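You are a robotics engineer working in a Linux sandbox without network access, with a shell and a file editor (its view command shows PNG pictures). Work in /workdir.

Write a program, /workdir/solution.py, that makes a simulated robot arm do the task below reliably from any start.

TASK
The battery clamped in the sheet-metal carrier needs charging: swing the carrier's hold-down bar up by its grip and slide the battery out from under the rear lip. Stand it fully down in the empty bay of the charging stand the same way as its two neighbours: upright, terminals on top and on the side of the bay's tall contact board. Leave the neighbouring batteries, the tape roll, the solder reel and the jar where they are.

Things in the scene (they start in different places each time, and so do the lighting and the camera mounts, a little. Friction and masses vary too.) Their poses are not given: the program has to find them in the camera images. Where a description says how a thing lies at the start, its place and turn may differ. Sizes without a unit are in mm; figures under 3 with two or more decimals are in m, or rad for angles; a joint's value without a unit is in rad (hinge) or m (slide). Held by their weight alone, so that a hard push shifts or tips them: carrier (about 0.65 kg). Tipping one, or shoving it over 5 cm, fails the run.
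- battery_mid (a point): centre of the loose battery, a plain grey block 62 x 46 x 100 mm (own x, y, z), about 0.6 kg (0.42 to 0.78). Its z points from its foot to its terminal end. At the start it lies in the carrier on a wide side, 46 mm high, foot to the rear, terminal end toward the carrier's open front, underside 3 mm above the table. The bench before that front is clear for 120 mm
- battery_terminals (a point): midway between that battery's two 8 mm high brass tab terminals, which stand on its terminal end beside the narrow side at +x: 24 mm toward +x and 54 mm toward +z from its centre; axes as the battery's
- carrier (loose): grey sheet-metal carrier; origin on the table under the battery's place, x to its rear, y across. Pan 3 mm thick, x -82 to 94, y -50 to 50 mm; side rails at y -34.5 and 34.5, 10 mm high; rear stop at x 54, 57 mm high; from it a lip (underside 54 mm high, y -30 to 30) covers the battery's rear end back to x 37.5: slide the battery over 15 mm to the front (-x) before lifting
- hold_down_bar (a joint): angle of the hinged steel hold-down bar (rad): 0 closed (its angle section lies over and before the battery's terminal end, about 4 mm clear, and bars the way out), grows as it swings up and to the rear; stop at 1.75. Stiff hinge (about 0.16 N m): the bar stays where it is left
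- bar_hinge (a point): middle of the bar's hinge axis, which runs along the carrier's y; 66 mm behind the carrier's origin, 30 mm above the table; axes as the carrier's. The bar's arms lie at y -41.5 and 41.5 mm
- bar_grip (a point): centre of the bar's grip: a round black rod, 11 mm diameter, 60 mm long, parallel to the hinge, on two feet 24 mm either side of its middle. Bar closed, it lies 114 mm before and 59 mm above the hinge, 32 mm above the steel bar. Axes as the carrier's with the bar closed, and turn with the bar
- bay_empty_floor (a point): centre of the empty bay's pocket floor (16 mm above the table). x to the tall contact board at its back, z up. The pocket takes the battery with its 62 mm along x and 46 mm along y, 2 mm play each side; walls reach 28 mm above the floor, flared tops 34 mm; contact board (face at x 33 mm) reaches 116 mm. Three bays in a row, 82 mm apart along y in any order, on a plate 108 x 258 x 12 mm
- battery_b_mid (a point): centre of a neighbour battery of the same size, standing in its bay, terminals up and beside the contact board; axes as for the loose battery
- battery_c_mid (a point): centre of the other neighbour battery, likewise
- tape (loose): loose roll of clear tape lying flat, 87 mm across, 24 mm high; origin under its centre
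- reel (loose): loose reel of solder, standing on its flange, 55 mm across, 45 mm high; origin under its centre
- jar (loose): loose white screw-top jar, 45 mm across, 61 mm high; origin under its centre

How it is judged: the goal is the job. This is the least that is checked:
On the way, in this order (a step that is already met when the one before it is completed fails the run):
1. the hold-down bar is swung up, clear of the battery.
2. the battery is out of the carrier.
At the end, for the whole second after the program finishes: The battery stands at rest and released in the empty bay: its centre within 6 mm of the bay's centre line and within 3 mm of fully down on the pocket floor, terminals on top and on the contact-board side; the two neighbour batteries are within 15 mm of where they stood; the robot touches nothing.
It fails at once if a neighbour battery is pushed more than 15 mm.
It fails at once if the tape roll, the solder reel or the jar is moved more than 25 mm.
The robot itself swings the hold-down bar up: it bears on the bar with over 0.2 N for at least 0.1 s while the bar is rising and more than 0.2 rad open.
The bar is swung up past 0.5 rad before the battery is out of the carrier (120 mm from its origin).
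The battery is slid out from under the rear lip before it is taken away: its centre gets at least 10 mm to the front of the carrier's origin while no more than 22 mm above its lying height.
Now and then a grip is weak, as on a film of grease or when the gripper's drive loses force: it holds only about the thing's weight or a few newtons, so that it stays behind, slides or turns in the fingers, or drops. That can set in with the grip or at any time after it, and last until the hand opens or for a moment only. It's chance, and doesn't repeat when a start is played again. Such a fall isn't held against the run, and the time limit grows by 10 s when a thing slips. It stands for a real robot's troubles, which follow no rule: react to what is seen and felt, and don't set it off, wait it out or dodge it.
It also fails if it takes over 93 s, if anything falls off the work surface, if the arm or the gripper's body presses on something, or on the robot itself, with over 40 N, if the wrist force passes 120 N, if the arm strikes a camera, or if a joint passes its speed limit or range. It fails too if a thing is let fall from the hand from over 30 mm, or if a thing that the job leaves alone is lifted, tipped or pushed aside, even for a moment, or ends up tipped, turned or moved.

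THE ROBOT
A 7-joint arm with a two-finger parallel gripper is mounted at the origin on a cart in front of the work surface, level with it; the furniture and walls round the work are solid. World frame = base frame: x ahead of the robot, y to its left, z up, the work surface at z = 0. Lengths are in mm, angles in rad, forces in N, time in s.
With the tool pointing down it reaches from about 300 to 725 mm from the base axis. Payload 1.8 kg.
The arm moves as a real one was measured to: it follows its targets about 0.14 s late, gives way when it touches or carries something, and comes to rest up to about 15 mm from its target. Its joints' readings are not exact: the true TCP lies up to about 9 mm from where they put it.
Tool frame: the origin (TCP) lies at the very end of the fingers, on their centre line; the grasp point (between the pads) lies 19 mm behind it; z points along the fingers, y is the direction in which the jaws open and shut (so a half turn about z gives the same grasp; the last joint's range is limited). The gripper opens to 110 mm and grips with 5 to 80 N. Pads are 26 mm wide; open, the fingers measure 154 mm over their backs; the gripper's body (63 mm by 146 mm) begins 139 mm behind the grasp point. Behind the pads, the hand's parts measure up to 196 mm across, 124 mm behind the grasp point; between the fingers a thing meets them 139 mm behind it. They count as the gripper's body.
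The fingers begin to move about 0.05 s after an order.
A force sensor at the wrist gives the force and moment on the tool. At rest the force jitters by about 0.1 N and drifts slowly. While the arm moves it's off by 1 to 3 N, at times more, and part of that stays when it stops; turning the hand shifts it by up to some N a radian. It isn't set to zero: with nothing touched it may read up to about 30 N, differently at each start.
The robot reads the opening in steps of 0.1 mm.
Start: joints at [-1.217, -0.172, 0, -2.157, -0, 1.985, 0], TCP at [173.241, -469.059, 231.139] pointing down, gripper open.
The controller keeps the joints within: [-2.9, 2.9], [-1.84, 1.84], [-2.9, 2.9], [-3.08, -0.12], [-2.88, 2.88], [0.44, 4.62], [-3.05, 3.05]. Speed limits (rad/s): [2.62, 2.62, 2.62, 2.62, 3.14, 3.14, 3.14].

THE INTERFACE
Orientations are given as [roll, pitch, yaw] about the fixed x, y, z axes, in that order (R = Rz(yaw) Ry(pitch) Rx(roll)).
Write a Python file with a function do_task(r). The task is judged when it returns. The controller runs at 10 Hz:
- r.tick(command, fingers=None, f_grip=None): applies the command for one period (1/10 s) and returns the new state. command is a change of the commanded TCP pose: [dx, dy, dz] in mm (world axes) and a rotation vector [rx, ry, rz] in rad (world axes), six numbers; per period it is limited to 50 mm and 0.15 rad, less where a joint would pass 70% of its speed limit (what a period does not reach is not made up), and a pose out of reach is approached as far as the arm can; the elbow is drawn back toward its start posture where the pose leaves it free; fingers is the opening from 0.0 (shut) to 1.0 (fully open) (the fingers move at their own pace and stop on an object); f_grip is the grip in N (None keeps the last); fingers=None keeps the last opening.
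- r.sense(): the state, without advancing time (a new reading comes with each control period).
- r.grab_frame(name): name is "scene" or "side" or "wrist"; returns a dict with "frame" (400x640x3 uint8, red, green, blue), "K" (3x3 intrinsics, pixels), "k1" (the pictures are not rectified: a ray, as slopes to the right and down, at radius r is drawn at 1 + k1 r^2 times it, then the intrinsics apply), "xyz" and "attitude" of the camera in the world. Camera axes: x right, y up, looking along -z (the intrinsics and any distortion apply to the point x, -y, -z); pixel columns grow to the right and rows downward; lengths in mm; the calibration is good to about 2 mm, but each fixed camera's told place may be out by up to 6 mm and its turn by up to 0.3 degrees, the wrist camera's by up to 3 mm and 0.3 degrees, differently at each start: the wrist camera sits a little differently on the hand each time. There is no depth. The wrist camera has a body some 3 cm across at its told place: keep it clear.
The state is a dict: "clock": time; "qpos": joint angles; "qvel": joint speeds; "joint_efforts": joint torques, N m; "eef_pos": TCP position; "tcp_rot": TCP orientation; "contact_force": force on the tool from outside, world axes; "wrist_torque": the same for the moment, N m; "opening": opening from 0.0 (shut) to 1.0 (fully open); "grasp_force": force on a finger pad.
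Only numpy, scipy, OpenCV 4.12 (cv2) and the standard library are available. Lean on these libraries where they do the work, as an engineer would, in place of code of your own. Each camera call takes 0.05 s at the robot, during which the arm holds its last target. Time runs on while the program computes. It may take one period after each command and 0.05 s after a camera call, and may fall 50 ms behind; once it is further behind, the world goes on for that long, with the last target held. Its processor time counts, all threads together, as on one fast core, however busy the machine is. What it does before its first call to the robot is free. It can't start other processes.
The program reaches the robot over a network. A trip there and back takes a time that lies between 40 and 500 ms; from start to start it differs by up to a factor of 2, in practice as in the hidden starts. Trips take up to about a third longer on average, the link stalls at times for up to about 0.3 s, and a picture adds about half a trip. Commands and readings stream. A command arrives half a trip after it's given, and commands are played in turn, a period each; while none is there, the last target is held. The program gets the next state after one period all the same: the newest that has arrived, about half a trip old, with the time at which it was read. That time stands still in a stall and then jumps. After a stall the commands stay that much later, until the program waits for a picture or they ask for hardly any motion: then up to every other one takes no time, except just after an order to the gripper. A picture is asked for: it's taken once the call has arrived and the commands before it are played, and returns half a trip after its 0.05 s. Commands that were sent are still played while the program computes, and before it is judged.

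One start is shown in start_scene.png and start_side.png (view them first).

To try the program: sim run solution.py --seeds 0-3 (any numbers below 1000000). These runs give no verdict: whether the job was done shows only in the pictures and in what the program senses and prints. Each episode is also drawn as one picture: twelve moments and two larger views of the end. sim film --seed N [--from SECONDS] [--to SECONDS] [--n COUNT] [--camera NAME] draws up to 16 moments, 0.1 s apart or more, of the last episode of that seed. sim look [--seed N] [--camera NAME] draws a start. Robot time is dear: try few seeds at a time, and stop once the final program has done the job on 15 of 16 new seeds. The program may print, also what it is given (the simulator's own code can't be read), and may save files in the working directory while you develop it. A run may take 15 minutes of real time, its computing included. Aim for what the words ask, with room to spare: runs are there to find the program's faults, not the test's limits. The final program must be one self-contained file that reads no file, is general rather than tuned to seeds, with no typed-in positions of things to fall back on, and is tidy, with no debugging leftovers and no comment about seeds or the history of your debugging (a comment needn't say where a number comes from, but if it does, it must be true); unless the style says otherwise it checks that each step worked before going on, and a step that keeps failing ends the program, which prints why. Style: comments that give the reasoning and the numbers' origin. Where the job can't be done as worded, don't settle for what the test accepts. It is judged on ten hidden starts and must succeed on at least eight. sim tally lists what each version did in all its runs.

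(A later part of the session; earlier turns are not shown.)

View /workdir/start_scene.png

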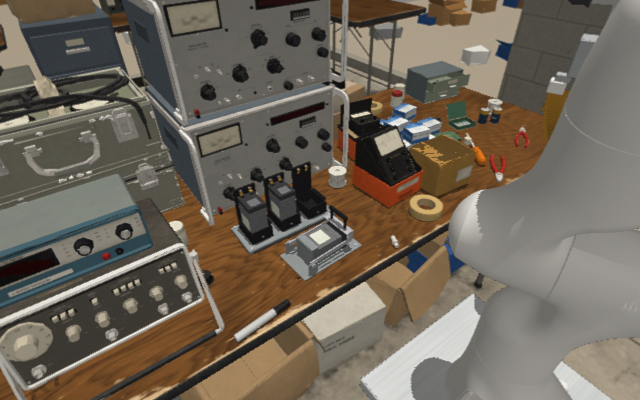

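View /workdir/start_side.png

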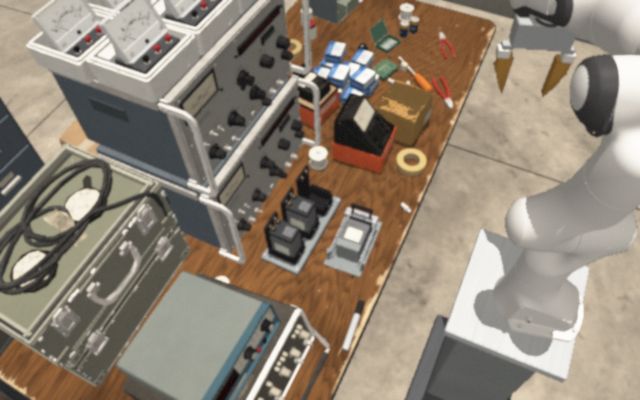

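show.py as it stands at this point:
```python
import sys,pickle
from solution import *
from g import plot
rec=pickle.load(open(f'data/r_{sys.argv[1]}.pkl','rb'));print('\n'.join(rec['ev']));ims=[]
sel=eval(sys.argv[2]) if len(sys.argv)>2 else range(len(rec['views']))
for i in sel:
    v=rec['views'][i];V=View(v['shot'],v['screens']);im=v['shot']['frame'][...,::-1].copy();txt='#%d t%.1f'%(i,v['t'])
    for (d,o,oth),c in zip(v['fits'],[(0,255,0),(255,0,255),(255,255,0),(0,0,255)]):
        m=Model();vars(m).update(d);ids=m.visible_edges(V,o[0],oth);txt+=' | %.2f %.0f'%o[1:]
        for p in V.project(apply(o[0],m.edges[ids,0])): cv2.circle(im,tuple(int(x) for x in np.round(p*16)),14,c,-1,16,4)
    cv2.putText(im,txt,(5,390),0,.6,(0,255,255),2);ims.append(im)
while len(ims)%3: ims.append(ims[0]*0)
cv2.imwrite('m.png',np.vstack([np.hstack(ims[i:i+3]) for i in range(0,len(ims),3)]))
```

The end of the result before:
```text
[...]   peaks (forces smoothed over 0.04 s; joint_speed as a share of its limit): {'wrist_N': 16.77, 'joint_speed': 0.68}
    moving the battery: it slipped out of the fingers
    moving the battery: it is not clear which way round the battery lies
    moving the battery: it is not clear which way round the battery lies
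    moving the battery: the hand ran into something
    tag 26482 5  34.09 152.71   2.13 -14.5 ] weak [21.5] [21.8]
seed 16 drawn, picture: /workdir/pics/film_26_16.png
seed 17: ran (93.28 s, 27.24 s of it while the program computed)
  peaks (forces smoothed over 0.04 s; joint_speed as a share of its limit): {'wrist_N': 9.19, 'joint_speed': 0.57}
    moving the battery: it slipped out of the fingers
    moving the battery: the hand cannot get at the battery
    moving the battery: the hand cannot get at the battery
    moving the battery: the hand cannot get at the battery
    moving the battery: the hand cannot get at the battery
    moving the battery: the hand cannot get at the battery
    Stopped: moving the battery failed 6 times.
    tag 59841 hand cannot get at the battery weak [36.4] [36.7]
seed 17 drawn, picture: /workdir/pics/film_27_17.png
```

```bash
cd /workdir; python3 show.py 59841 'range(7,13)' | sed -n '/INJ/,$p' | head -24; cp m.png n.png; python3 show.py 26482 'range(5,14)' | sed -n '/INJ/,$p'
```

View /workdir/m.png

View /workdir/n.png

```text
 36.2 INJECT
 36.8 !! step it slipped out of the fingers
 38.1 release err [-0.04  0.93  0.03 -0.03 -0.    0.1 ] F [-1.26 -0.12  0.28] open 14.2 gf 0.0
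 38.7 travel (0.01) [545.   31.1 215.    1.3  -8. ]
 40.2 search_battery (0.91) [ 611.86   48.29   35.05  127.88    2.1  -125.25] 0.94678074 36.087524
 41.1 travel (0.02) [475. -70. 270.   0.  -8.]
 43.9 search_battery (1.75) [598.01  47.87  43.11  82.93  58.61  86.29] 0.65450126 34.612167
 45.1 travel (0.02) [475. 130. 270.   0.  -8.]
 48.0 search_battery (1.78) [598.92  47.63  33.95  59.27  77.86  57.52] 0.7560409 37.02824
 48.0 find_battery (4.53) [598.92  47.63  33.95  59.27  77.86  57.52]
 48.0 !! choose_grip the hand cannot get at the battery
 48.6 release err [-0.06  0.47  0.36  0.38  0.02  0.01] F [-0.61 -0.26  0.13] open 110.0 gf 0.0
 49.2 travel (0.01) [475.46 130.48 215.     0.02  -8.  ]
 51.6 search_battery (1.58) [595.2   42.86  25.69  86.67  -0.15   2.59] 0.82329696 30.054087
 52.8 travel (0.02) [475. -70. 270.   0.  -8.]
 55.7 search_battery (1.72) [596.09  24.37  75.02 -16.62  12.82 178.1 ] 0.53272605 29.332458
 56.9 travel (0.02) [475. 130. 270.   0.  -8.]
 59.8 search_battery (1.76) [597.37  48.    36.24  57.78  76.4   58.37] 0.73684984 36.71662
 59.8 find_battery (5.16) [597.37  48.    36.24  57.78  76.4   58.37]
 59.8 !! choose_grip the hand cannot get at the battery
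 60.4 release err [-0.04  0.37  0.3   0.36  0.03  0.01] F [-0.82 -0.3   0.16] open 110.0 gf 0.0
 61.0 travel (0.01) [475.5  130.54 215.     0.02  -8.  ]
 63.3 search_battery (1.59) [594.35  43.01  26.41  86.19   0.42   0.95] 0.7728264 27.216324
 64.5 travel (0.02) [475. -70. 270.   0.  -8.]
 21.3 INJECT
 21.9 !! step it slipped out of the fingers
 23.0 release err [ 0.03 -0.81  0.06  0.04 -0.02 -0.12] F [ 0.58 -0.27 -0.09] open 14.1 gf 0.0
 24.4 travel (0.01) [461.27 -45.08 215.   -17.87  -8.  ]
 26.7 search_battery (1.36) [482.   -30.63  27.64  86.28  34.09  35.74] 0.76816815 49.334534
 26.7 find_battery (1.40) [482.   -30.63  27.64  86.28  34.09  35.74]
 27.0 choose_place (0.05) [ 453.2  -127.54   34.     74.54   -0.76]
 27.0 choose_grip (0.26) [486.21 -34.9   38.56 -45.46   0.  ] 88.0
 27.9 travel (0.02) [486.21 -34.9  108.56 -45.46   0.  ]
 28.8 see_battery (0.13) [480.39 -29.55  28.65  85.25  34.22  34.17] carrier [-82.8   -1.17  24.78] bay [-132.68  -58.56  -44.34]
 29.2 choose_place (0.20) [490.16 -94.83  55.99  28.73 -66.05]
 29.2 choose_grip (0.40) [484.54 -33.88  39.64 -46.27  24.  ] 88.0
 30.0 travel (0.02) [497.19 -47.11 105.75 -46.27  24.  ]
 31.0 see_battery (0.14) [ 481.17  -31.23   30.62  -41.04  101.5  -101.45] carrier [-84.65  -1.34  26.75] bay [-131.96  -60.27  -42.38]
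 31.3 choose_place (0.05) [ 453.29 -127.42   34.     74.03   -0.03]
 31.3 choose_grip (0.26) [485.34 -35.54  41.61 -45.97   0.  ] 88.0
 32.1 travel (0.02) [485.34 -35.54 111.61 -45.97   0.  ]
 33.1 see_battery (0.12) [ 480.85  -29.28   28.9   -41.56  101.07 -101.01] carrier [-82.71  -1.7   25.04] bay [-132.21  -58.31  -44.08]
 33.6 choose_place (0.28) [ 453.22 -127.4    34.     74.7    23.97]
 33.6 choose_grip (0.49) [485.07 -33.55  39.9  -45.3   24.  ] 88.0
 34.5 release err [-0.07 -0.96  0.01 -0.01  0.02 -0.11] F [ 0.38 -0.11  0.37] open 101.6 gf 0.0
 35.8 travel (0.01) [483.88 -33.83 215.   -46.31  -8.  ]
 38.0 search_battery (1.22) [481.28 -28.98  25.8   85.29  35.34  34.86] 0.8636748 62.132416
 38.0 find_battery (1.26) [481.28 -28.98  25.8   85.29  35.34  34.86]
 38.3 choose_place (0.05) [ 453.19 -127.47   34.     74.86   -0.42]
 38.3 choose_grip (0.26) [485.51 -33.24  36.76 -45.14   0.  ] 88.0
 39.1 travel (0.01) [485.51 -33.24 106.76 -45.14   0.  ]
 39.6 see_battery (0.13) [480.58 -29.22  28.03  85.09  34.79  34.74] carrier [-82.56  -1.47  24.17] bay [-132.48  -58.23  -44.95]
 40.2 choose_place (0.28) [ 453.25 -127.41   34.     74.46   23.95]
 40.2 choose_grip (0.49) [484.79 -33.5   39.02 -45.54  24.  ] 88.0
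 41.0 travel (0.02) [497.61 -46.56 105.13 -45.54  24.  ]
 42.0 see_battery (0.14) [ 481.76  -31.86   28.3   -41.18  101.43 -101.34] carrier [-85.44  -1.68  24.43] bay [-131.4   -60.92  -44.7 ]
 42.3 choose_place (0.05) [ 453.27 -127.42   34.     74.18   -0.05]
 42.3 choose_grip (0.26) [485.94 -36.16  39.29 -45.82   0.  ] 88.0
 43.1 travel (0.02) [485.94 -36.16 109.29 -45.82   0.  ]
 44.0 see_battery (0.12) [ 480.66  -29.36   28.71  -41.26  101.34 -101.27] carrier [-82.72  -1.49  24.84] bay [-132.41  -58.38  -44.27]
 44.5 choose_place (0.28) [ 453.26 -127.41   34.     74.3    23.96]
 44.5 choose_grip (0.48) [484.85 -33.66  39.71 -45.7   24.  ] 88.0
 45.3 release err [-0.04 -0.44  0.   -0.02  0.02 -0.05] F [0.35 0.01 0.34] open 101.6 gf 0.0
 46.6 travel (0.01) [484.69 -32.67 215.   -45.96  -8.  ]
 49.4 search_battery (1.68) [475.74 -23.9   30.89 105.68  43.29  27.23] 0.84768224 59.989403
 49.4 find_battery (1.72) [475.74 -23.9   30.89 105.68  43.29  27.23]
 49.5 choose_place (0.05) [ 452.16 -131.46   33.17   73.16    1.56]
 49.5 choose_grip (0.08) [479.54 -27.95  39.6  -46.84  24.  ] 88.0
 50.4 travel (0.02) [492.06 -41.3  105.71 -46.84  24.  ]
 51.4 see_battery (0.13) [472.84 -20.43  30.8  108.33  40.6   31.05] carrier [-71.67   2.84  26.97] bay [-139.91  -49.19  -42.13]
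 51.4 see_carrier (0.01) [450.41  48.77   2.26  -0.08  -0.02 109.49] True
 51.5 choose_place (0.05) [ 452.08 -131.6    33.1    74.63    0.66]
 51.5 choose_grip (0.08) [476.71 -24.35  39.42 -45.37  24.  ] 88.0
 53.7 settle err [ 1.17 -0.32 -1.16  0.07  0.03 -0.13] F [ 0.08 -0.01  0.09] open 88.0 gf 0.0
 54.1 grip err [ 1.37  0.29 -0.7   0.13 -0.03 -0.12] F [ 0.23 -0.17 -0.76] open 59.6 gf 69.9
 55.6 see_in_hand (0.31) [  8.51   0.78 -15.39 -82.79  82.46 -59.42] [-84.35  -5.72  58.63] [-0.22  0.23 -6.66]
 55.7 choose_place (0.04) [ 449.05 -139.65   29.12   74.63   18.47]
 57.8 travel (0.04) [ 449.05 -139.65   51.12   74.63   18.47]
 58.5 see_in_hand (0.25) [  8.44   0.22 -16.2  -82.78  82.2  -59.43] [-171.4    59.07   44.41] [ 0.3   0.98 -6.6 ]
 59.8 press_down (0.02) [ 453.27 -133.01   27.39   15.6   119.4   118.06] [-163.44 -160.99  -46.12] [-1.8   2.8   3.59]
 60.3 release err [ 0.11 -0.49  0.13 -0.19 -0.46 -0.02] F [ 0.25  0.95 -0.22] open 87.0 gf 0.0
 61.1 choose_grip (0.02) [ 454.87 -127.23   38.33   74.47   42.  ] 88.0
 61.9 travel (0.02) [462.94 -98.22  96.78  74.47  42.  ]
 62.9 see_battery (0.11) [ 453.29 -130.33   27.78  -89.2    12.76  -12.91] carrier [-169.82   57.02   25.44] bay [-163.33 -158.32  -45.72]
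 62.9 choose_grip (0.02) [ 454.98 -124.58   38.8    73.64   42.  ] 88.0
 65.6 settle err [ 0.61 -0.14 -0.33  0.02 -0.1   0.02] F [ 0.08  0.42 -0.25] open 88.0 gf 0.0
 66.0 grip err [ 0.37  0.44 -0.22  0.04 -0.13  0.01] F [ 0.07  0.2  -0.13] open 59.5 gf 70.0
 67.1 see_in_hand (0.01) [ 2.47  0.93 -7.   98.78 98.97 44.01] [-169.66   55.73   53.61] [-0.34  0.3  -7.19]
 67.1 choose_place (0.02) [ 434.99 -116.25   56.2    43.64  -47.98]
 69.9 travel (0.05) [ 434.99 -116.25   78.2    43.64  -47.98]
 70.4 see_in_hand (0.01) [ 2.21  0.2  -5.67 98.83 99.02 43.95] [-145.48   57.55   69.18] [ 0.32  0.37 -5.95]
 71.7 press_down (0.02) [ 448.99 -107.64   52.08    1.08   -0.8   -46.66] [-166.81 -135.62  -21.3 ] [-1.36  0.06  0.01]
 72.2 release err [ 0.56  0.99 -0.22 -0.22 -0.25  0.07] F [ 0.56 -0.19  0.6 ] open 87.0 gf 0.0
 73.1 choose_grip (0.00) [ 448.34 -108.02   85.07  -46.66  -15.  ] 72.0
 75.6 travel (0.04) [397.26 -53.88 153.54 -46.66 -15.  ]
 76.6 see_battery (0.09) [ 450.96 -101.19   53.8    -0.02   -0.13  -47.06] carrier [-141.6    49.47   51.47] bay [-164.61 -129.25  -19.54]
 76.6 choose_grip (0.00) [ 450.9  -101.16   86.8   -47.06  -15.  ] 72.0
 79.8 settle err [ 0.22  0.92 -0.5   0.13  0.17  0.  ] F [ 0.08 -0.63  0.61] open 72.1 gf 0.0
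 80.2 grip err [ 0.11  0.81 -0.44  0.13  0.21 -0.02] F [-0.46  0.3  -0.11] open 43.5 gf 70.0
 81.4 see_in_hand (0.01) [ -7.58   0.62  12.2  178.53   0.05  22.89] [-143.63   48.48   79.27] [ 0.12  0.01 -7.13]
 82.5 travel (0.02) [ 450.9  -101.16  114.8     2.02  -14.61]
 85.3 travel (0.07) [593.31  34.14 152.82   2.02 -14.61]
 86.2 see_in_hand (0.01) [ -7.41   0.48  11.94 178.54   0.09  22.82] [ -63.75 -138.34  118.5 ] [ 0.26  0.61 -7.22]
 86.3 see_stand (0.07) [610.84  34.11   6.98  -0.1   -0.08   2.13]
 88.1 settle err [ 1.02  0.56 -0.52  0.09  0.03 -0.06] F [ 0.19  0.38 -6.73] open 43.5 gf 70.0
 89.3 enter (0.05) True [ 0.54  0.42 -1.23] [ 0.12  0.39 -7.21]
 90.2 !! press_down the hand ran into something
 91.7 see_in_hand (0.01) [ -7.44   0.44  11.87 178.54   0.15  22.71] [ -66.9  -148.09   95.18] [-0.42  0.09 -7.21]
 92.3 travel (0.01) [593.15  34.09 152.71   2.13 -14.5 ]
```

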